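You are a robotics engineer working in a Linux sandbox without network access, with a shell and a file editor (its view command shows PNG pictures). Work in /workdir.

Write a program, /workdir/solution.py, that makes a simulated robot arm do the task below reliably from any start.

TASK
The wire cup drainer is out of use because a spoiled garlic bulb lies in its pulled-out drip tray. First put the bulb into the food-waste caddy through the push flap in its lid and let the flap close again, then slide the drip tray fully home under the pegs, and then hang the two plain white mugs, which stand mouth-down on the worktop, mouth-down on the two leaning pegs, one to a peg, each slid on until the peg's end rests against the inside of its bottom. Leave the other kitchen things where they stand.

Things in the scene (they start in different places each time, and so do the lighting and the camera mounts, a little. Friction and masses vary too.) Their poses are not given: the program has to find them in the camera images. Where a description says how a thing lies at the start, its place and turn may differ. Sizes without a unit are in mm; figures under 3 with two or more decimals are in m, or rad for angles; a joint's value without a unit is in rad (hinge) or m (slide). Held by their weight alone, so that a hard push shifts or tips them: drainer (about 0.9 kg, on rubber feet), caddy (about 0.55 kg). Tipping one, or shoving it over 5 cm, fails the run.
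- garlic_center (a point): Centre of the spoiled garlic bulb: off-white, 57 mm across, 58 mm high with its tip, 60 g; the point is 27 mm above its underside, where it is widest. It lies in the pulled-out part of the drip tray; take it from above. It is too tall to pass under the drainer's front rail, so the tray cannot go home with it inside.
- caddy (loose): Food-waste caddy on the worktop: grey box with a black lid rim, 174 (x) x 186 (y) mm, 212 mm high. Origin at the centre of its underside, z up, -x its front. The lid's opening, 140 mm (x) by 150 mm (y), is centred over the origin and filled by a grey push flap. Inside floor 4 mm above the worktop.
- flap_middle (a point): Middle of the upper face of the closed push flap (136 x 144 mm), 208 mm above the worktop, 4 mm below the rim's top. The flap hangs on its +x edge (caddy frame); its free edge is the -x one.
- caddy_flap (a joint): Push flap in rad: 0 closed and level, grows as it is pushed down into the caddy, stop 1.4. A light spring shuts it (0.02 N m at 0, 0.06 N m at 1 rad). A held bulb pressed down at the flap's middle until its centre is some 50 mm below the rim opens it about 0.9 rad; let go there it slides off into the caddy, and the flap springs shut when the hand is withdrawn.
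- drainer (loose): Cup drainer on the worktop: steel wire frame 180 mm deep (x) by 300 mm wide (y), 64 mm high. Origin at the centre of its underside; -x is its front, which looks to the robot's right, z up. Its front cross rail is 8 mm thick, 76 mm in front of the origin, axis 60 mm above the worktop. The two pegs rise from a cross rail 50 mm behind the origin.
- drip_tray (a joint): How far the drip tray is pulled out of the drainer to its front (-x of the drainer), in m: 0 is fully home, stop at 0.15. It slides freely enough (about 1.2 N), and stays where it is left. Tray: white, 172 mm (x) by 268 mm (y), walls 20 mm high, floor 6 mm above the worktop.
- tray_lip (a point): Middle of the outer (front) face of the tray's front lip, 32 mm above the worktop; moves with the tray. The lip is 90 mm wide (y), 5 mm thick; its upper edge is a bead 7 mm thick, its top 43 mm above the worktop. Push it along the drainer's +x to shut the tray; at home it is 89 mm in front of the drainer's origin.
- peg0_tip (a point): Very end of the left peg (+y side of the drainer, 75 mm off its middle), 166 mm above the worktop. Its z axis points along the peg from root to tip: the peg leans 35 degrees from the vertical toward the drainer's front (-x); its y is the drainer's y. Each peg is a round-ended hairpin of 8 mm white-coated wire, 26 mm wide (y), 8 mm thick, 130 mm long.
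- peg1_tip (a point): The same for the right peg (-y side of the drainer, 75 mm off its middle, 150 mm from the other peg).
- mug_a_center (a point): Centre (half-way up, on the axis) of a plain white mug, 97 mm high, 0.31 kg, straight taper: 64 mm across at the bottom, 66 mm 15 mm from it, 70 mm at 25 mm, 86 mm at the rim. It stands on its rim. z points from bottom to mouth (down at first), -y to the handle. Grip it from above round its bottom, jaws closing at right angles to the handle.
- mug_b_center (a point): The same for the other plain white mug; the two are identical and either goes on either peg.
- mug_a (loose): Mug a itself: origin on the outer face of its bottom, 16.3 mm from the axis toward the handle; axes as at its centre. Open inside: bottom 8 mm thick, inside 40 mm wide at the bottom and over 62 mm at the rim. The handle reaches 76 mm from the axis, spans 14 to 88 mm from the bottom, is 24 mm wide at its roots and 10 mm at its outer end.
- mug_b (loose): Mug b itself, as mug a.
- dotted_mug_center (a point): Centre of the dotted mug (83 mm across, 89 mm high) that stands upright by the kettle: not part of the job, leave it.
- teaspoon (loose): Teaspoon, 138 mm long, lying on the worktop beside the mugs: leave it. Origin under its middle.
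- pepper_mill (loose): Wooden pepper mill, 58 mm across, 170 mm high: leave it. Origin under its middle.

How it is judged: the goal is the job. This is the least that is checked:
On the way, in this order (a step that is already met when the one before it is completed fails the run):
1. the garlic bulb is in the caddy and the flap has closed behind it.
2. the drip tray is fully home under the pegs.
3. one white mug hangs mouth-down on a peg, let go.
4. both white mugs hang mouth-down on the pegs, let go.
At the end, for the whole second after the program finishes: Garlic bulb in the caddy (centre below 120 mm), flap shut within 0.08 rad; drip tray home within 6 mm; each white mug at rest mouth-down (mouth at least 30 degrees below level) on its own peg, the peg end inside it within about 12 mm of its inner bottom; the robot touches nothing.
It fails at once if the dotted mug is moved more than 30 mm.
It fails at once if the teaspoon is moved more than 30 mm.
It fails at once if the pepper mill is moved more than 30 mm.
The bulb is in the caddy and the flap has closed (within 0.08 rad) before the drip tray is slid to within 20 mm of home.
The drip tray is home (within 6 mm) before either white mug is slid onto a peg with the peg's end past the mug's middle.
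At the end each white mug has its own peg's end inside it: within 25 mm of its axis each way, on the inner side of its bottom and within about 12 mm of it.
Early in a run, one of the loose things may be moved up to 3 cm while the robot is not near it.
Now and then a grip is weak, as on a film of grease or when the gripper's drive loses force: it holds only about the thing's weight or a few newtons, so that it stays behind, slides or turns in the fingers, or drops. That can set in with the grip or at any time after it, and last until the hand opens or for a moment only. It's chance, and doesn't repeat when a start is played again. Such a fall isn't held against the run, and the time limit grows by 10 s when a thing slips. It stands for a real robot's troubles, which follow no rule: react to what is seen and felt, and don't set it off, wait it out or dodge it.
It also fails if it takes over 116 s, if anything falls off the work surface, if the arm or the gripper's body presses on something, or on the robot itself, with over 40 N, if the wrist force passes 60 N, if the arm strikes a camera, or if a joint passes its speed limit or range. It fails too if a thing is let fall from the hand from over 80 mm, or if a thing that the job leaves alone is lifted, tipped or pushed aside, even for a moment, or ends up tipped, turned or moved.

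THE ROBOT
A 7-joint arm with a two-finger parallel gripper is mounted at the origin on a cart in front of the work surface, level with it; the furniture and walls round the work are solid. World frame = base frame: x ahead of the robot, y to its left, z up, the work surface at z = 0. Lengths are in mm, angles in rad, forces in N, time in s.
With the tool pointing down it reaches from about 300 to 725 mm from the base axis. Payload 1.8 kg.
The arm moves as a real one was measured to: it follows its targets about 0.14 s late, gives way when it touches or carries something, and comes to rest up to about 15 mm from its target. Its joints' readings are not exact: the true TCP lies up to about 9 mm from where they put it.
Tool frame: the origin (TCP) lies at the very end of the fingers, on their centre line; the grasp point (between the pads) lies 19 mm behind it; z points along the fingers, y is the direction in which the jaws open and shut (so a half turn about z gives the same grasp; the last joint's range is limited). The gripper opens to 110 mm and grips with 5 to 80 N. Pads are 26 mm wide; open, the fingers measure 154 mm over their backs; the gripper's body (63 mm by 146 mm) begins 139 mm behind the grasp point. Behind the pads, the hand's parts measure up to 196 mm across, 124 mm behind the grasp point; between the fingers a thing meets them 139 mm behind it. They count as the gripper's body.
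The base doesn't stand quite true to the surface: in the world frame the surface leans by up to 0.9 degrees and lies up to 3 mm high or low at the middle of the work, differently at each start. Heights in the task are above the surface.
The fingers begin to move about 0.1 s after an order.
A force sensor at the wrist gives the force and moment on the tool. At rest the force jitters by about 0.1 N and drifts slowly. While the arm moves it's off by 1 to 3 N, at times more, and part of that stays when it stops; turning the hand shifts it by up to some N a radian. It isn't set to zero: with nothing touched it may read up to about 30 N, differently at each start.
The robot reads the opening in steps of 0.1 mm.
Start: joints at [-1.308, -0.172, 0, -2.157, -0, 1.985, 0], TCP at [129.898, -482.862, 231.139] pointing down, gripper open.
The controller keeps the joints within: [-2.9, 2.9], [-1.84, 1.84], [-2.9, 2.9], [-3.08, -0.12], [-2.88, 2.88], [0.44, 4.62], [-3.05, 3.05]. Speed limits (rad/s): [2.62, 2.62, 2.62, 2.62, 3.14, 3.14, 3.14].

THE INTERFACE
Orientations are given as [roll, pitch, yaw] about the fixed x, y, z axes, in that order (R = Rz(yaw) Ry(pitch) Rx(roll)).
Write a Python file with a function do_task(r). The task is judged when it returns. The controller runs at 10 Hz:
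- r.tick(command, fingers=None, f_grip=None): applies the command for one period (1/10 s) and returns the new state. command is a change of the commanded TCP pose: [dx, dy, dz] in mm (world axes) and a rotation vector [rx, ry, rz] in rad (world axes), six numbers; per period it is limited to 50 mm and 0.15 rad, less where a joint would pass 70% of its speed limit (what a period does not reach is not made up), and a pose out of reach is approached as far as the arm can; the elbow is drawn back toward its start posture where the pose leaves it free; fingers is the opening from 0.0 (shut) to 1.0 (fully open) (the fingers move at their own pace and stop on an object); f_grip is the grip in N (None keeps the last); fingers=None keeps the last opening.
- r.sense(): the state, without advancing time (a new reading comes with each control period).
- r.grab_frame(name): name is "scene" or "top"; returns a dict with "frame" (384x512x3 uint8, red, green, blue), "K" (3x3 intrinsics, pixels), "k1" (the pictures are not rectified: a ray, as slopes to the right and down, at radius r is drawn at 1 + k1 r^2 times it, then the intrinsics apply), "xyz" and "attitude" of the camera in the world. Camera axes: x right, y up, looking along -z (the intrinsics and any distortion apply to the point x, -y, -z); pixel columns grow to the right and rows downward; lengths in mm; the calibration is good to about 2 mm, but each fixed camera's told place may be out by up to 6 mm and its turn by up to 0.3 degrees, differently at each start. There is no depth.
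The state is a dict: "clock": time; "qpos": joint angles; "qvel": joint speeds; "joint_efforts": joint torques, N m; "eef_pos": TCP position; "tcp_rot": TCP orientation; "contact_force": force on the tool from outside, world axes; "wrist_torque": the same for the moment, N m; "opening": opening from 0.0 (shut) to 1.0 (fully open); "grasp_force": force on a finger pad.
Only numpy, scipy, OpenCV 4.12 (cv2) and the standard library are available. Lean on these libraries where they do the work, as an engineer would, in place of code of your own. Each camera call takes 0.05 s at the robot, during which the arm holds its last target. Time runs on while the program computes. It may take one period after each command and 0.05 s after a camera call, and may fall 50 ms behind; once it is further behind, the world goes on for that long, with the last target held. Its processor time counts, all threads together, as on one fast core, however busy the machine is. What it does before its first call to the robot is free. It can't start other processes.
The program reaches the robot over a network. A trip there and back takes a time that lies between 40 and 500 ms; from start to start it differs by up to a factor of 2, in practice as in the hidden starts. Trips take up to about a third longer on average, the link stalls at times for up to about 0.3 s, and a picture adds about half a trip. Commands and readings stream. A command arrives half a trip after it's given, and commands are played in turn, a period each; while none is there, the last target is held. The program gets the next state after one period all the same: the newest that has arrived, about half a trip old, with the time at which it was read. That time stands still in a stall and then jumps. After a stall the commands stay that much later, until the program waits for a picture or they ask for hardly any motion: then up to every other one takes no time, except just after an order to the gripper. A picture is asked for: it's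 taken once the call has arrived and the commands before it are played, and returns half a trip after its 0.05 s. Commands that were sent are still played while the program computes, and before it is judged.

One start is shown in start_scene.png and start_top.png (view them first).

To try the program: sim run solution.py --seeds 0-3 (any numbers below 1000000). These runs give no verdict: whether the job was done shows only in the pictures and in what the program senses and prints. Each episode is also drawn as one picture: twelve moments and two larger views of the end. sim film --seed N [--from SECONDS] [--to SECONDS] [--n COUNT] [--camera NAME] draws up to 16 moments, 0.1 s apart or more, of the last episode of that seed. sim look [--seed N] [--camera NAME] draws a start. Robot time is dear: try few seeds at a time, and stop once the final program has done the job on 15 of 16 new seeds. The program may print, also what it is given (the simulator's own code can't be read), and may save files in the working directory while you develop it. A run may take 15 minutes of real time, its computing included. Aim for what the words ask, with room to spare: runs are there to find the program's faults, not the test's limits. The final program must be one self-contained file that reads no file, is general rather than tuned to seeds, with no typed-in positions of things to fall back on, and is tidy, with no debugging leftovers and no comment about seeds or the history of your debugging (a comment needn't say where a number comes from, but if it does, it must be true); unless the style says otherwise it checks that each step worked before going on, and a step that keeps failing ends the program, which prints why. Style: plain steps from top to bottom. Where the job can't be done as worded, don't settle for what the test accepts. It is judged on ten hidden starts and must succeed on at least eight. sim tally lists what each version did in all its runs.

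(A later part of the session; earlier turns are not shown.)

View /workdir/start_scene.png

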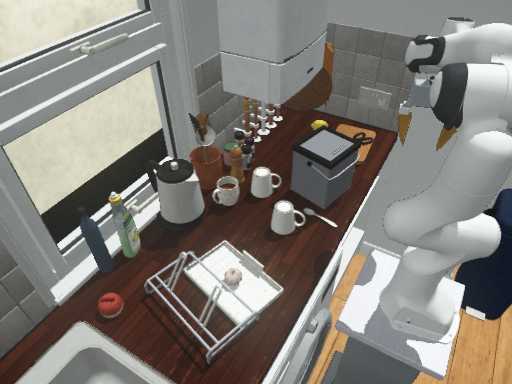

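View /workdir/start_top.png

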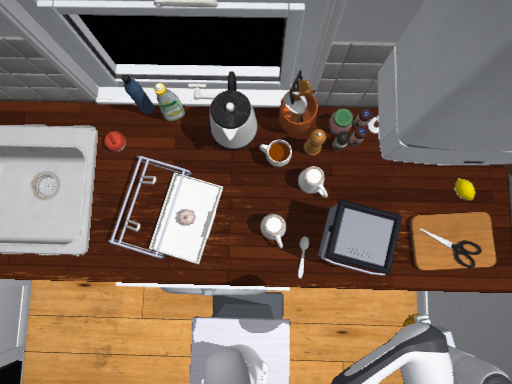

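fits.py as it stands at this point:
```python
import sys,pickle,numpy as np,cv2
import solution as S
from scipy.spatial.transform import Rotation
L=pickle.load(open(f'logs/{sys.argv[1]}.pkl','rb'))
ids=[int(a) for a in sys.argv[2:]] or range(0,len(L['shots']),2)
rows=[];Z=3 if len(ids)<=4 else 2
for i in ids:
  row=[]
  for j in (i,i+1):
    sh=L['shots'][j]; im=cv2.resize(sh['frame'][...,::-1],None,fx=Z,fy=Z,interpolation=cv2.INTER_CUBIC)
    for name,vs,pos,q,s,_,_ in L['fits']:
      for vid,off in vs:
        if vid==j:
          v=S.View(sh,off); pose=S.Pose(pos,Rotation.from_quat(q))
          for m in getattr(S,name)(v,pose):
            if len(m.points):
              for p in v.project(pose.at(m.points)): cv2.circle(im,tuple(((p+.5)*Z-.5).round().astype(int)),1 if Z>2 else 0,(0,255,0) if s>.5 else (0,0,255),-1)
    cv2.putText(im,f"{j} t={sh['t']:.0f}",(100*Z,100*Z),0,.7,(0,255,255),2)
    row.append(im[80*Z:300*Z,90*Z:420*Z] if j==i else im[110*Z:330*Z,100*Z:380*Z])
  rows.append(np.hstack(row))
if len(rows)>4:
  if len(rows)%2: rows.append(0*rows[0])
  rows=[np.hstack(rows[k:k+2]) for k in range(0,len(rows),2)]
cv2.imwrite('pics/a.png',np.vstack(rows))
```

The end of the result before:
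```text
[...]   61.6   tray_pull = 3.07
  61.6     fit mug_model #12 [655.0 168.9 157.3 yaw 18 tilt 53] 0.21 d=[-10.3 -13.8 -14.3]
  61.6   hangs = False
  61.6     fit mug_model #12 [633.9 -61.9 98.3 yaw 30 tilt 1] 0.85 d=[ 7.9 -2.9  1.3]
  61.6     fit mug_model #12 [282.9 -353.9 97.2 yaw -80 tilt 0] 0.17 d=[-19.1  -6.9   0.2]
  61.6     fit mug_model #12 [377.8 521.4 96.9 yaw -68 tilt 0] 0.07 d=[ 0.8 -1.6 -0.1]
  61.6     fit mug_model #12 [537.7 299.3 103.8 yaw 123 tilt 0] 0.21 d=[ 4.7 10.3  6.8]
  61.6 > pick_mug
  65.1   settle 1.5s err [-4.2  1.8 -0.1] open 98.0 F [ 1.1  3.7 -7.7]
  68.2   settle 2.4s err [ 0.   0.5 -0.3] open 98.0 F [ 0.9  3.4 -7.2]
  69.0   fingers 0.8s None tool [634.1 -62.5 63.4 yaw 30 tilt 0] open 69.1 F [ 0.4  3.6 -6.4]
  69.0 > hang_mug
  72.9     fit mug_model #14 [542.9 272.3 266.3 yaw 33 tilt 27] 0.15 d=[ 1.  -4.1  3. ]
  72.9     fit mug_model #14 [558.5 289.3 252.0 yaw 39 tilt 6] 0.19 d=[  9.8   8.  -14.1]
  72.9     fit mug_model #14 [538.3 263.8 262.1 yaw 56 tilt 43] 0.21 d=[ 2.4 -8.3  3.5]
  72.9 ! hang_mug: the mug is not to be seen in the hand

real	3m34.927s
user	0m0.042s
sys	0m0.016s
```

```bash
cd /workdir; python3 fits.py 378.804 8 10 12 14
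```

View /workdir/pics/a.png

View /workdir/pics/film_14_0.png

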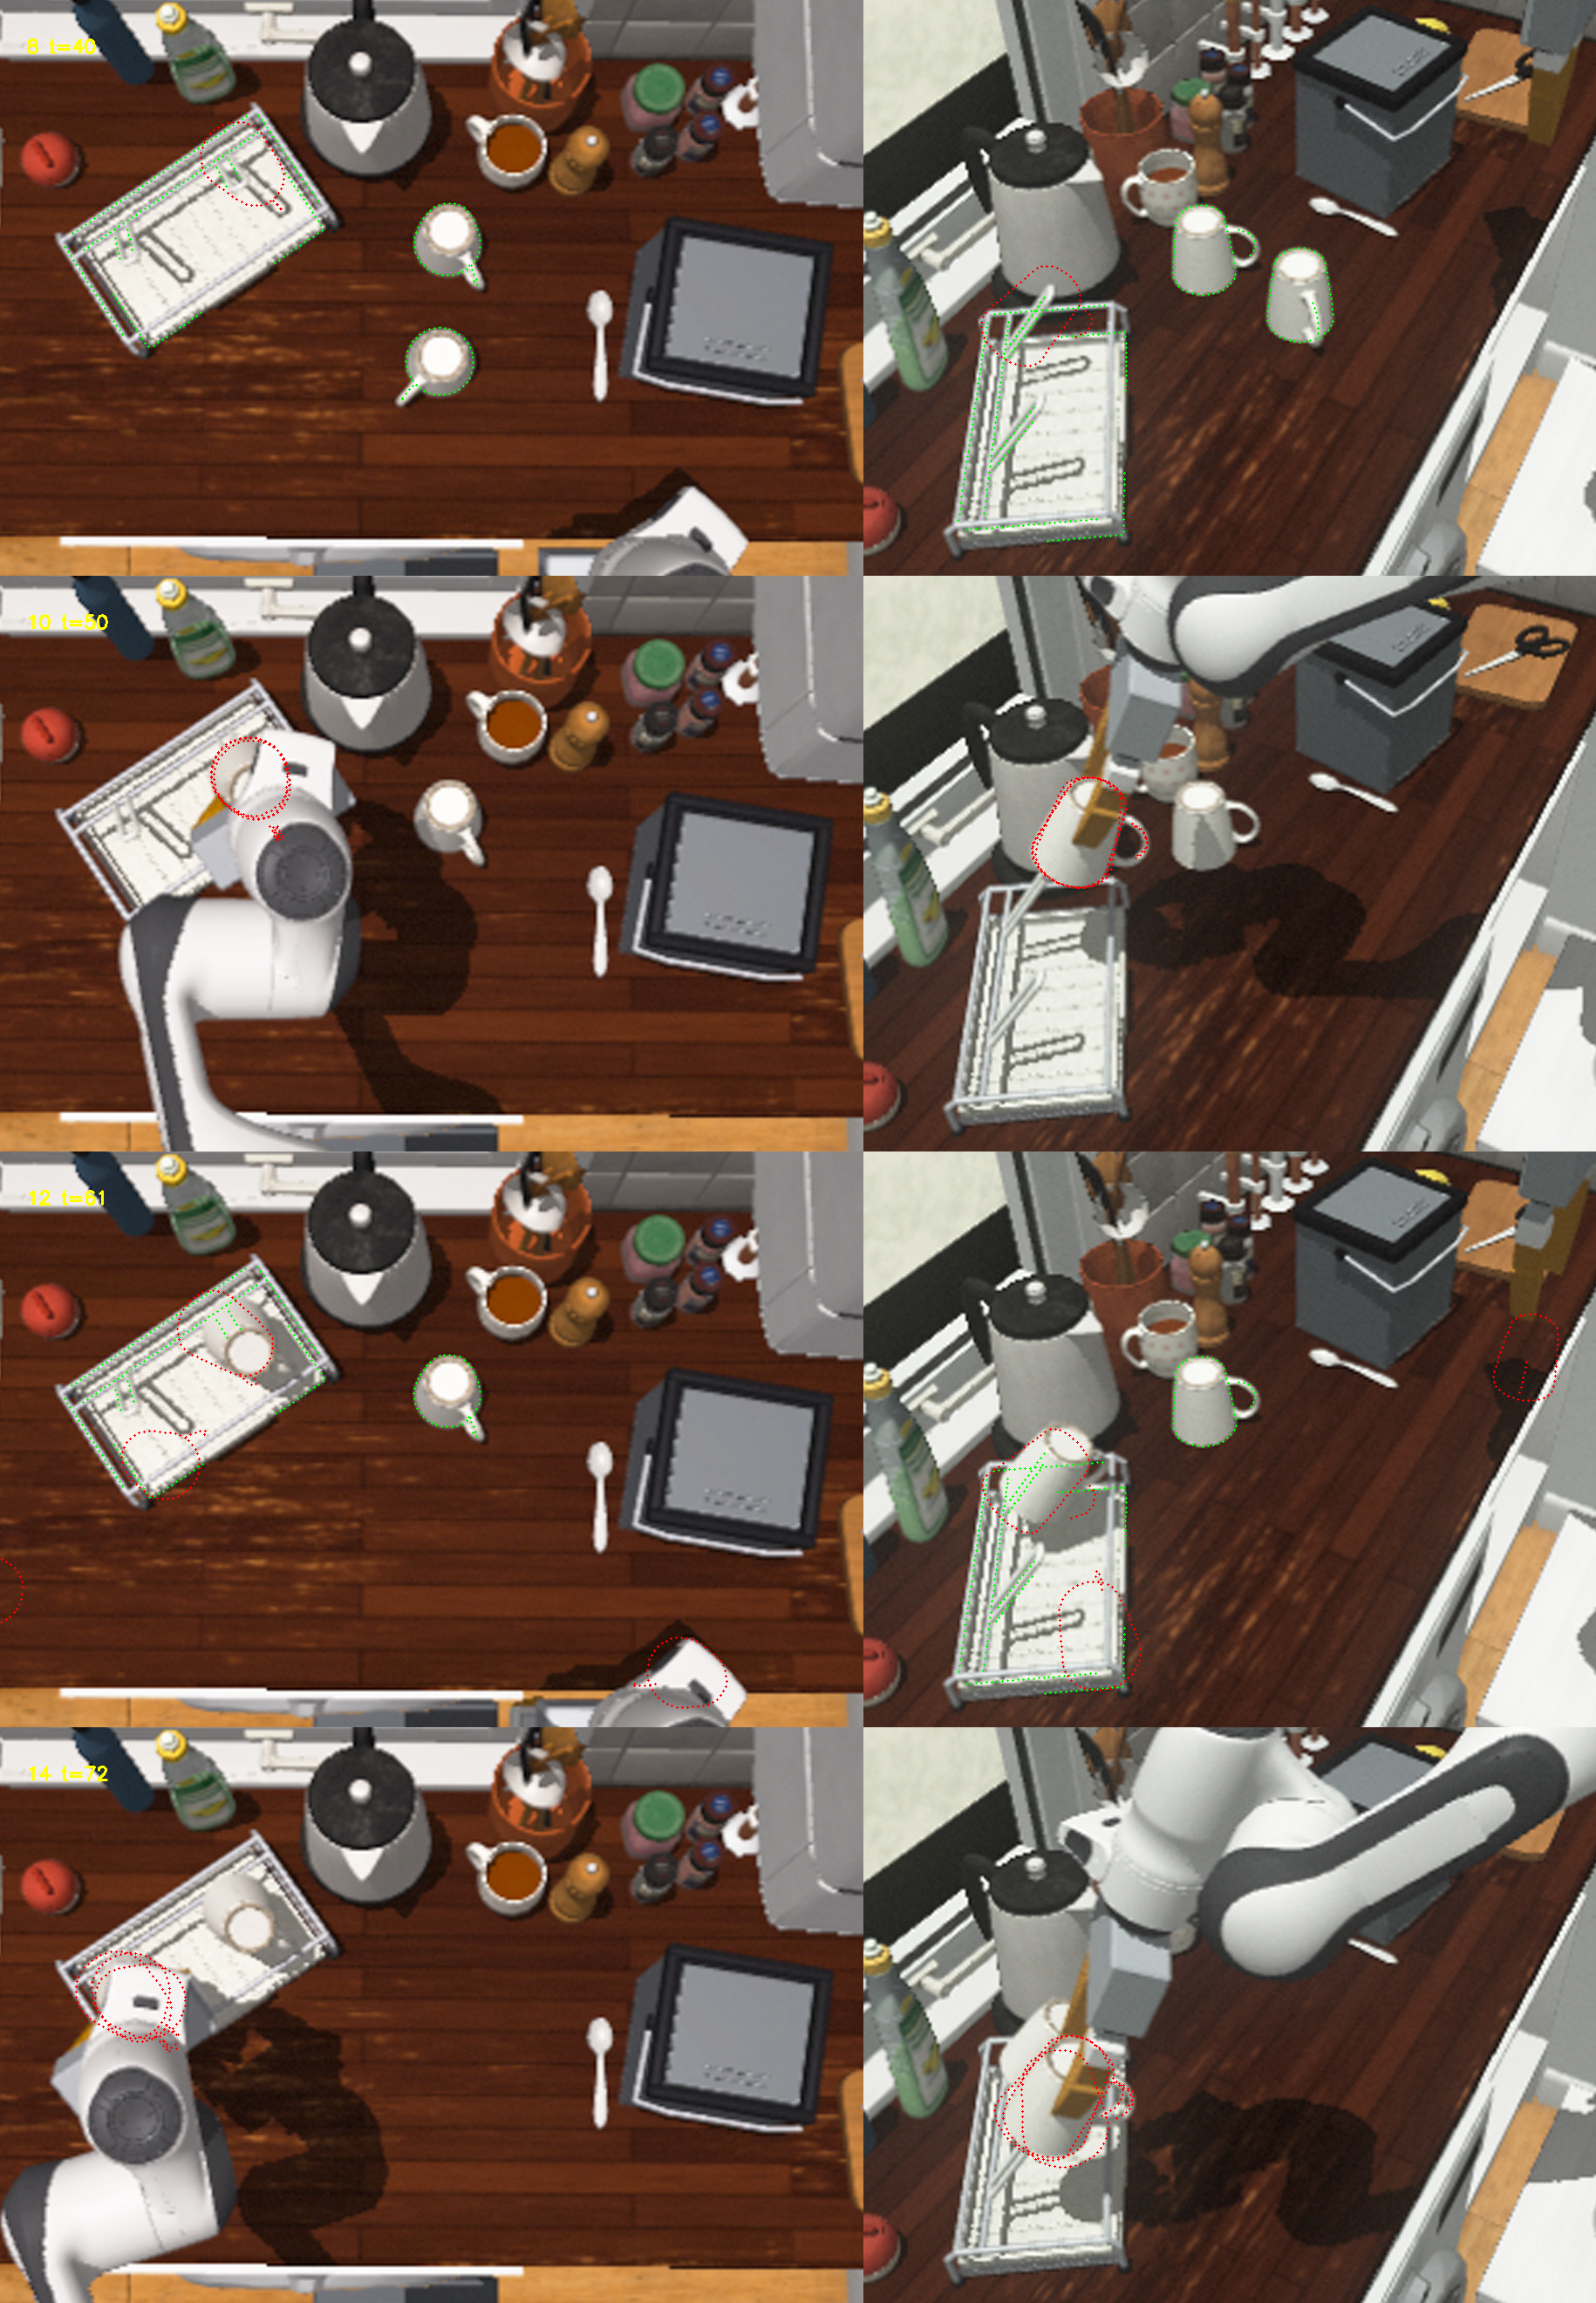

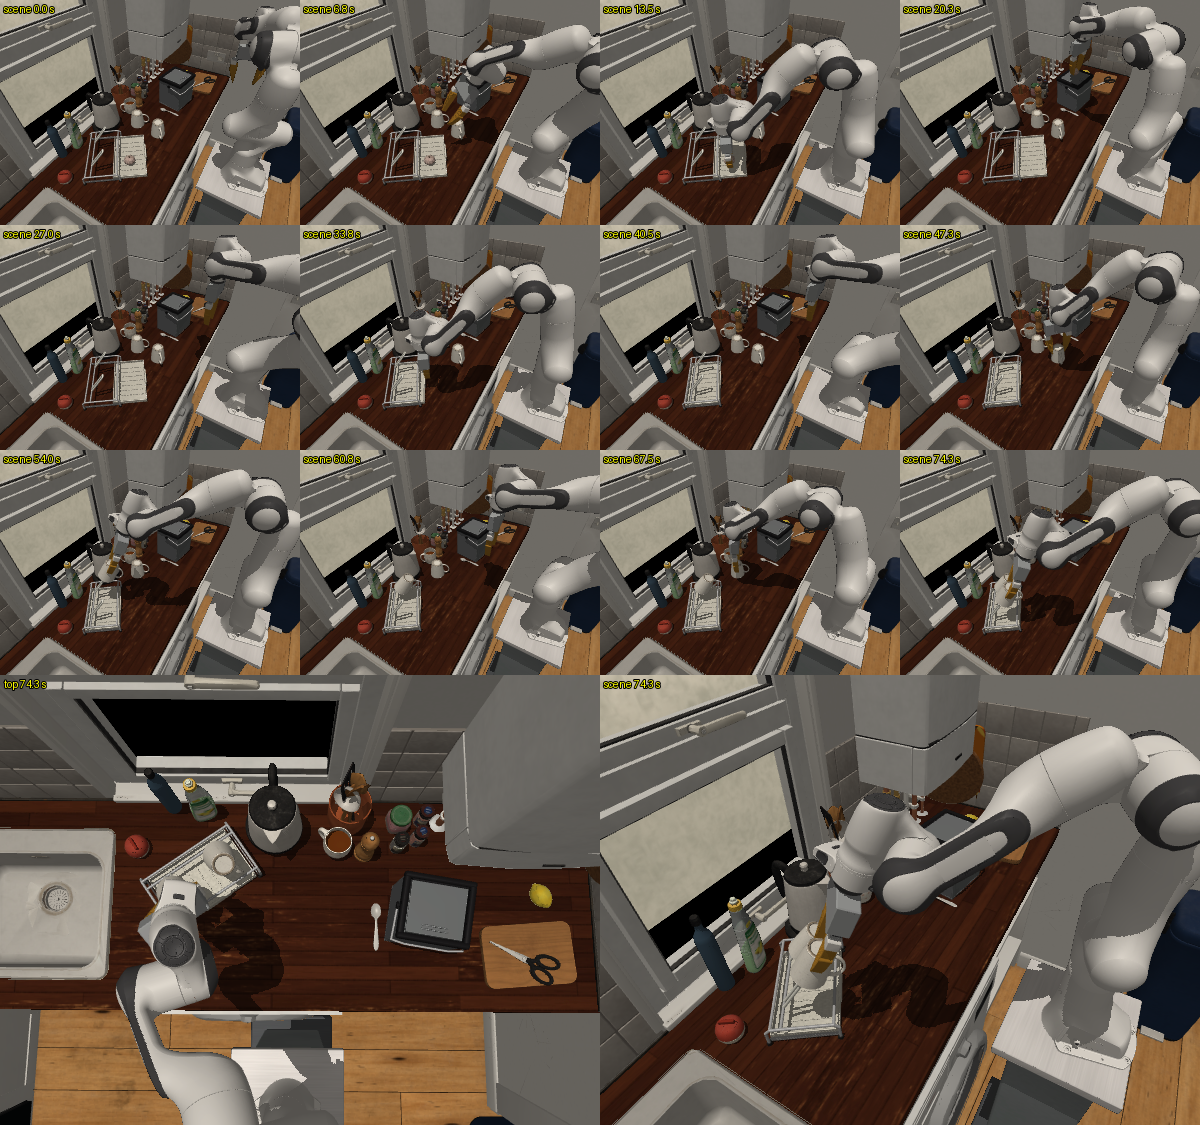

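```bash
cd /workdir; cat > tl.py <<'E'
import sys,pickle,numpy as np
L=pickle.load(open(f'logs/{sys.argv[1]}.pkl','rb')); a,b=float(sys.argv[2]),float(sys.argv[3])
P=np.array([129.87,-482.73,231.26])
np.set_printoptions(suppress=True,linewidth=200)
for c,f,s in L['ticks']:
    P=P+c[:3]
    if a<=s['clock']<=b: print(f"{s['clock']:.2f}",P.round(1),s['eef_pos'].round(1),s['contact_force'].round(1),s['wrist_torque'].round(2),round(f*110),round(s['opening']*110,1),round(s['grasp_force'],1))
E
python3 - <<'E'
import pickle,numpy as np,cv2
L=pickle.load(open('logs/378.804.pkl','rb'))
lim=np.array([2.62]*4+[3.14]*3)
for c,f,s in L['ticks']:
    v=abs(s['qvel'])/lim
    if v.max()>.55: print(round(s['clock'],1),v.argmax(),v.max().round(2),s['qpos'].round(2))
Q=np.array([s['qpos'] for _,_,s in L['ticks']]);print(Q.min(0).round(2),Q.max(0).round(2))
T=[]
for j,(x,y) in ((12,(182,150)),(13,(168,232)),(11,(185,208)),(15,(180,245))):
    f=L['shots'][j]['frame'][y-40:y+40,x-40:x+40].astype(np.float32)
    be=np.clip(2000*(f[...,0]-f[...,2])/(f.sum(2)+30),0,255)*(f.min(2)>100)
    T.append(np.vstack([cv2.resize(a,None,fx=6,fy=6,interpolation=cv2.INTER_CUBIC) for a in (f[...,::-1],np.dstack([be]*3))]))
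cv2.imwrite('pics/a.png',np.hstack(T))
E
python3 tl.py 378.804 43.5 48.5;python3 tl.py 378.804 53.5 59
```

View /workdir/pics/a.png

```text
7.7 6 0.69 [-0.27 -0.39  0.27 -2.57  0.6   2.4  -1.16]
7.8 6 0.73 [-0.27 -0.37  0.37 -2.51  0.48  2.36 -0.93]
7.9 6 0.69 [-0.27 -0.34  0.48 -2.43  0.35  2.3  -0.71]
8.0 6 0.57 [-0.27 -0.28  0.56 -2.34  0.23  2.24 -0.52]
[-1.31 -0.77 -0.41 -2.62 -0.21  1.76 -1.86] [ 0.35  0.41  0.64 -1.66  0.88  2.69  0.61]
43.52 [480.7 -51.2 125.2] [482.3 -50.7 116.8] [ 1.5  4.6 -7.6] [0.13 0.   0.03] 98 98.0 0.0
43.62 [480.7 -51.2 122.5] [482.3 -50.6 116.8] [ 1.9  4.6 -7.7] [0.14 0.01 0.03] 98 98.0 0.0
43.72 [480.7 -51.2 114.2] [482.3 -50.5 116.8] [ 1.4  4.5 -7.8] [0.12 0.01 0.03] 98 98.0 0.0
43.83 [480.7 -51.2 103.2] [482.4 -50.4 116.8] [ 1.8  4.7 -7.6] [0.13 0.01 0.03] 98 98.0 0.0
43.88 [480.7 -51.2  92.2] [482.4 -50.4 116.8] [ 1.8  4.4 -7.7] [0.12 0.01 0.03] 98 98.0 0.0
44.02 [480.7 -51.2  81.2] [482.2 -50.2 116.3] [ 1.6  4.4 -6.9] [0.12 0.01 0.03] 98 98.0 0.0
44.11 [480.7 -51.2  73. ] [482.  -50.1 113. ] [ 2.   4.3 -7.1] [ 0.12 -0.02  0.03] 98 98.0 0.0
44.22 [480.7 -51.2  70.2] [481.1 -49.9 106.1] [ 2.7  4.5 -7.3] [0.13 0.04 0.02] 98 98.0 0.0
44.32 [480.7 -51.2  70.2] [480.8 -49.9  96.9] [ 1.5  4.9 -7.4] [0.12 0.02 0.03] 98 98.0 0.0
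44.38 [480.7 -51.2  70.2] [480.6 -49.9  90.6] [ 1.   4.6 -8.5] [0.12 0.02 0.03] 98 98.0 0.0
44.52 [480.7 -51.2  70.2] [479.7 -49.7  76.4] [ 2.8  5.2 -8. ] [0.13 0.   0.02] 98 98.0 0.0
44.61 [480.7 -51.2  70.2] [479.3 -49.5  70.7] [ 2.4  3.7 -7.9] [ 0.12 -0.03  0.03] 98 98.0 0.0
44.69 [480.7 -51.2  70.2] [479.3 -49.5  68.6] [ 1.9  4.5 -8.3] [ 0.13 -0.01  0.03] 98 98.0 0.0
44.82 [480.7 -51.2  70.2] [479.4 -49.5  68.4] [ 1.7  4.6 -7.3] [0.12 0.01 0.03] 98 98.0 0.0
44.90 [481.8 -53.5  65.9] [479.5 -49.4  68.5] [ 1.6  4.7 -7.4] [ 0.12 -0.01  0.03] 98 98.0 0.0
45.02 [481.8 -53.5  65.9] [479.6 -49.4  68.5] [ 1.9  4.6 -7.6] [ 0.12 -0.    0.02] 98 98.0 0.0
45.12 [481.8 -53.5  65.9] [479.6 -49.3  68.5] [ 1.8  4.7 -7.6] [ 0.13 -0.    0.02] 98 98.0 0.0
45.22 [481.8 -53.5  65.9] [479.9 -49.8  68.5] [ 1.4  4.7 -7.4] [0.14 0.   0.03] 98 98.0 0.0
45.32 [481.8 -53.5  65.9] [480.5 -51.   68.4] [ 1.8  4.9 -8. ] [0.12 0.   0.03] 98 98.0 0.0
45.42 [481.8 -53.5  65.9] [480.5 -51.9  68. ] [ 1.5  4.5 -7.6] [0.12 0.01 0.02] 98 98.0 0.0
45.50 [481.8 -53.5  65.9] [480.5 -52.1  67.8] [ 1.5  4.3 -7.7] [0.12 0.01 0.03] 98 98.0 0.0
45.56 [481.8 -53.5  65.9] [480.5 -52.1  67.7] [ 1.6  4.3 -7.7] [0.12 0.01 0.03] 98 98.0 0.0
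45.71 [481.7 -53.2  62.3] [480.5 -51.9  67.6] [ 1.5  4.7 -7.4] [0.12 0.01 0.03] 98 98.0 0.0
45.77 [481.7 -53.2  62.3] [480.5 -51.8  67.6] [ 1.8  4.5 -7.7] [0.12 0.01 0.03] 98 98.0 0.0
45.91 [481.7 -53.2  62.3] [480.5 -51.8  67.6] [ 1.9  4.4 -7.6] [0.13 0.   0.03] 98 98.0 0.0
45.99 [481.7 -53.2  62.3] [480.7 -51.8  67.5] [ 1.5  4.6 -7.4] [0.12 0.03 0.02] 98 98.0 0.0
46.10 [481.7 -53.2  62.3] [481.2 -51.7  66.3] [ 1.3  4.4 -7.5] [0.13 0.   0.03] 98 98.0 0.0
46.21 [481.7 -53.2  62.3] [481.2 -51.6  64.9] [ 1.9  4.5 -7.4] [0.12 0.   0.02] 98 98.0 0.0
46.32 [481.7 -53.2  62.3] [481.1 -51.5  64. ] [ 1.7  4.3 -8. ] [0.12 0.   0.04] 98 98.0 0.0
46.41 [481.7 -53.2  62.3] [481.1 -51.5  63.8] [ 1.7  4.7 -7.7] [ 0.12 -0.    0.03] 98 98.0 0.0
46.52 [481.7 -53.2  62.3] [481.1 -51.5  63.8] [ 1.8  4.7 -7.8] [0.13 0.01 0.03] 0 98.0 0.0
46.59 [481.7 -53.2  62.3] [481.1 -51.5  63.8] [ 1.6  4.7 -7.6] [0.12 0.   0.03] 0 98.0 0.0
46.68 [481.7 -53.2  62.3] [481.1 -51.5  63.8] [ 1.5  4.5 -7.7] [0.12 0.01 0.02] 0 98.0 0.0
46.83 [481.7 -53.2  62.3] [481.1 -51.5  63.8] [ 1.8  4.4 -7.7] [0.13 0.   0.03] 0 91.2 0.0
46.91 [481.7 -53.2  62.3] [481.1 -51.6  63.8] [ 2.1  5.1 -9.1] [ 0.2  -0.17  0.01] 0 68.6 49.3
47.02 [481.7 -53.2  62.3] [481.1 -51.6  63.7] [ 1.3  4.7 -6.9] [0.14 0.09 0.02] 0 68.6 49.5
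47.08 [481.7 -53.2  62.3] [481.1 -51.6  63.7] [ 1.4  4.7 -6.9] [0.12 0.09 0.03] 0 68.6 49.5
47.20 [481.7 -53.2  62.3] [481.1 -51.6  63.7] [ 1.4  4.6 -6.9] [0.14 0.09 0.02] 0 68.6 49.5
47.31 [481.7 -53.2  65.4] [481.1 -51.6  63.7] [ 1.6  4.7 -6.9] [0.14 0.08 0.02] 0 68.6 49.5
47.42 [481.7 -53.2  74.6] [481.1 -51.6  63.7] [ 1.6  4.7 -6.8] [0.14 0.08 0.02] 0 68.6 49.5
47.50 [481.7 -53.2  93.1] [481.1 -51.6  63.7] [ 1.4  4.8 -7.1] [0.14 0.09 0.02] 0 68.6 49.5
47.62 [481.7 -53.2 117.8] [481.1 -51.6  63.7] [ 1.5  4.5 -6.8] [0.14 0.09 0.02] 0 68.6 49.5
47.73 [481.7 -53.2 145.5] [481.3 -51.6  63.8] [ 1.3  4.7 -9.2] [0.13 0.1  0.02] 0 68.6 49.4
47.83 [481.7 -53.2 173.2] [480.8 -51.5  65.8] [  2.5   5.1 -12.2] [ 0.11 -0.04  0.03] 0 68.6 49.3
47.92 [481.8 -53.1 200.7] [480.1 -51.3  74.5] [  3.3   5.6 -13.4] [ 0.12 -0.02  0.02] 0 68.6 49.2
48.02 [483.2 -51.1 225.1] [481.  -51.4  94.3] [  1.4   6.5 -10.9] [ 0.11 -0.08  0.02] 0 68.6 49.3
48.12 [487.4 -45.3 243.1] [483.2 -51.7 125.3] [  2.9   5.2 -13.1] [ 0.09 -0.13  0.03] 0 68.6 49.3
48.22 [495.3 -34.  252.1] [484.3 -51.9 154.9] [  4.3   3.8 -11.5] [ 0.09 -0.12  0.02] 0 68.6 49.3
48.32 [505.9 -19.2 255. ] [484.8 -51.5 186.4] [ 1.7  3.9 -9.9] [ 0.05 -0.02  0.02] 0 68.6 49.3
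48.42 [517.7  -2.6 255. ] [486.2 -49.3 213.5] [ 3.1  4.  -9. ] [0.02 0.09 0.02] 0 68.6 49.3
53.55 [638.5 167.9 254.3] [637.3 168.  248.4] [  1.3   3.5 -11.1] [-0.81  1.25  0.02] 0 68.6 49.3
53.62 [640.4 169.2 249.7] [637.3 168.  248.4] [  1.2   3.6 -10.8] [-0.81  1.24  0.02] 0 68.6 49.3
53.76 [642.9 171.  243.7] [637.3 168.  248.4] [  1.2   3.7 -10.9] [-0.81  1.23  0.01] 0 68.6 49.3
53.85 [645.5 172.7 237.6] [637.2 168.  247.9] [  1.3   3.5 -10.5] [-0.81  1.21  0.02] 0 68.6 49.3
53.95 [648.  174.5 231.5] [636.9 167.9 245.7] [  1.5   3.5 -10.4] [-0.79  1.19  0.01] 0 68.6 49.3
54.06 [650.5 176.3 225.5] [637.  167.8 240.6] [ 0.9  3.5 -9.5] [-0.81  1.24  0.02] 0 68.6 49.3
54.13 [653.1 178.  219.4] [638.2 168.  236.1] [  1.    2.1 -10.5] [-0.81  1.21  0.01] 0 68.6 49.3
54.23 [655.6 179.8 213.3] [640.4 168.7 229.7] [  1.4   3.5 -10.5] [-0.81  1.2   0.02] 0 68.6 49.3
54.36 [658.2 181.5 207.2] [643.5 170.2 219.7] [  1.6   3.8 -11.2] [-0.79  1.21  0.02] 0 68.6 49.3
54.43 [660.7 183.3 201.2] [645.1 171.1 214.3] [  1.5   3.9 -11. ] [-0.78  1.19  0.01] 0 68.6 49.3
54.54 [663.2 185.1 195.1] [647.3 172.4 206.9] [  1.5   3.3 -10.8] [-0.78  1.2   0.02] 0 68.6 49.3
54.62 [665.8 186.8 189. ] [648.7 173.3 202.1] [  1.8   2.9 -10.7] [-0.77  1.2   0.02] 0 68.6 49.3
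54.75 [668.3 188.6 183. ] [651.  174.8 193.8] [  0.2   3.7 -10.7] [-0.76  1.2   0.02] 0 68.6 49.3
54.86 [670.8 190.4 176.9] [652.8 176.  187. ] [  0.4   2.9 -11. ] [-0.75  1.2   0.01] 0 68.6 49.3
54.96 [673.4 192.1 170.8] [654.4 177.3 180.7] [  0.8   3.5 -11. ] [-0.75  1.21  0.02] 0 68.6 49.3
55.04 [675.9 193.9 164.7] [655.8 178.6 175.5] [ -0.4   3.4 -11.3] [-0.74  1.22  0.03] 0 68.6 49.3
55.15 [677.8 195.2 160.2] [658.  180.4 169. ] [  1.1   2.4 -11.2] [-0.74  1.21  0.01] 0 68.6 49.3
55.25 [678.5 195.7 158.7] [660.4 182.3 163.1] [  0.5   3.7 -10.2] [-0.73  1.2   0.02] 0 68.6 49.3
55.35 [678.5 195.7 158.7] [662.9 184.1 157.3] [  1.5   2.2 -11.1] [-0.74  1.2   0.02] 0 68.6 49.3
55.44 [678.5 195.7 158.7] [664.9 185.7 152.2] [  1.4   3.5 -10.8] [-0.73  1.2   0.02] 0 68.6 49.3
55.55 [678.5 195.7 158.7] [666.8 187.1 147.6] [  1.4   3.3 -11.6] [-0.73  1.2   0.03] 0 68.6 49.3
55.63 [678.5 195.7 158.7] [667.7 187.7 145.9] [  1.    3.3 -11.3] [-0.74  1.2   0.02] 0 68.6 49.3
55.75 [678.5 195.7 158.7] [668.4 188.1 145.8] [  1.1   3.5 -11.1] [-0.75  1.21  0.01] 0 68.6 49.3
55.85 [678.5 195.7 158.7] [669.  188.4 146.5] [  0.7   3.6 -10.6] [-0.74  1.19  0.02] 0 68.6 49.3
55.95 [678.5 195.7 158.7] [669.4 188.7 147. ] [  1.1   3.4 -10.7] [-0.74  1.19  0.02] 0 68.6 49.3
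56.05 [678.5 195.7 158.7] [669.4 189.  147.1] [  1.    3.3 -10.8] [-0.74  1.2   0.02] 0 68.6 49.3
56.16 [678.8 195.9 158. ] [669.3 189.3 147.1] [  1.1   3.4 -11. ] [-0.74  1.21  0.02] 0 68.6 49.3
56.26 [679.1 196.1 157.2] [669.3 189.5 147.2] [  1.1   3.2 -10.9] [-0.75  1.21  0.02] 0 68.6 49.3
56.35 [679.4 196.3 156.5] [669.2 189.8 147.2] [  1.3   3.6 -11.1] [-0.75  1.21  0.02] 0 68.6 49.3
56.43 [679.7 196.5 155.8] [669.1 190.  147.2] [  1.1   3.1 -10.9] [-0.76  1.2   0.02] 0 68.6 49.3
56.55 [680.  196.7 155.1] [669.  190.4 147.1] [  1.6   3.2 -11. ] [-0.75  1.19  0.01] 0 68.6 49.3
56.64 [680.3 196.9 154.4] [669.  190.7 146.9] [  1.6   3.6 -10.8] [-0.74  1.2   0.02] 0 68.6 49.3
56.74 [680.5 197.1 153.7] [669.1 191.1 146.3] [  1.5   3.  -10.3] [-0.75  1.2   0.02] 0 68.6 49.3
56.86 [680.8 197.3 153. ] [669.3 191.3 146.2] [ 0.1  2.8 -9.5] [-0.78  1.29  0.03] 0 68.6 49.4
56.95 [681.1 197.5 152.3] [669.4 191.3 146.2] [ 0.1  2.8 -9.4] [-0.83  1.32  0.01] 0 68.6 49.4
57.05 [681.4 197.7 151.5] [669.5 191.3 146.2] [-0.2  2.6 -8.9] [-0.86  1.35  0.01] 0 68.6 49.4
57.13 [681.7 197.9 150.8] [669.5 191.4 146.2] [-0.6  2.5 -8.5] [-0.9   1.39  0.01] 0 68.6 49.5
57.25 [682.  198.1 150.1] [669.6 191.4 146.2] [-0.8  2.2 -8.2] [-0.92  1.44  0.01] 0 68.6 49.5
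57.35 [682.  198.1 150.1] [669.6 191.5 146.2] [-1.1  1.9 -7.7] [-0.96  1.48  0.  ] 100 68.6 49.5
57.42 [682.  198.1 150.1] [669.7 191.5 146.1] [-1.4  1.8 -7.5] [-0.96  1.51  0.01] 100 68.6 49.6
57.54 [682.  198.1 150.1] [670.2 191.6 146.3] [-0.7  1.7 -7.2] [-0.93  1.35 -0.01] 100 69.6 19.9
57.66 [682.  198.1 150.1] [671.8 192.4 146.8] [ 0.4  3.  -8.2] [-0.56  0.91  0.01] 100 90.4 0.0
57.71 [682.  198.1 150.1] [672.6 193.2 147.1] [ 0.4  3.1 -8.4] [-0.53  0.9   0.01] 100 96.7 0.0
57.85 [682.  198.1 150.1] [673.9 194.8 147.2] [ 1.1  3.5 -8.1] [-0.53  0.91  0.02] 100 99.9 0.0
57.96 [682.  198.1 150.1] [674.3 195.1 147. ] [ 0.9  3.6 -8.3] [-0.54  0.91  0.02] 100 100.0 0.0
58.03 [682.  198.1 150.1] [674.4 195.  146.9] [ 1.3  3.7 -8.1] [-0.54  0.92  0.01] 100 100.0 0.0
58.12 [682.  198.1 150.1] [674.4 194.9 146.9] [ 1.1  3.6 -8.1] [-0.55  0.93  0.02] 100 100.0 0.0
58.25 [680.8 197.3 153.1] [674.5 194.8 146.9] [ 1.1  3.7 -8.2] [-0.54  0.92  0.02] 100 100.0 0.0
58.34 [677.1 194.7 161.9] [674.5 194.8 147. ] [ 1.   3.6 -8. ] [-0.55  0.93  0.02] 100 100.0 0.0
58.43 [672.2 191.3 173.8] [674.5 194.8 147. ] [ 1.2  3.4 -8.1] [-0.54  0.93  0.02] 100 100.0 0.0
58.55 [667.2 187.8 185.6] [675.1 194.7 147.6] [ 0.3  3.8 -7.9] [-0.54  0.97  0.02] 100 100.0 0.0
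58.63 [662.3 184.4 197.4] [676.5 194.2 149.2] [ 0.7  4.  -8.6] [-0.54  0.96  0.03] 100 100.0 0.0
58.73 [657.3 181.  209.2] [677.8 192.9 154.1] [ 1.   3.6 -8.7] [-0.56  0.93  0.01] 100 100.0 0.0
58.83 [653.6 178.4 218.1] [676.7 191.3 162.3] [ 2.1  3.6 -8. ] [-0.57  0.96  0.01] 100 100.0 0.0
58.95 [652.4 177.5 221.1] [673.5 188.9 179.1] [ 2.   3.1 -9. ] [-0.58  0.94  0.02] 100 100.0 0.0
[ WARN:0@0.113] global loadsave.cpp:1063 imwrite_ Unsupported depth image for selected encoder is fallbacked to CV_8U.
```

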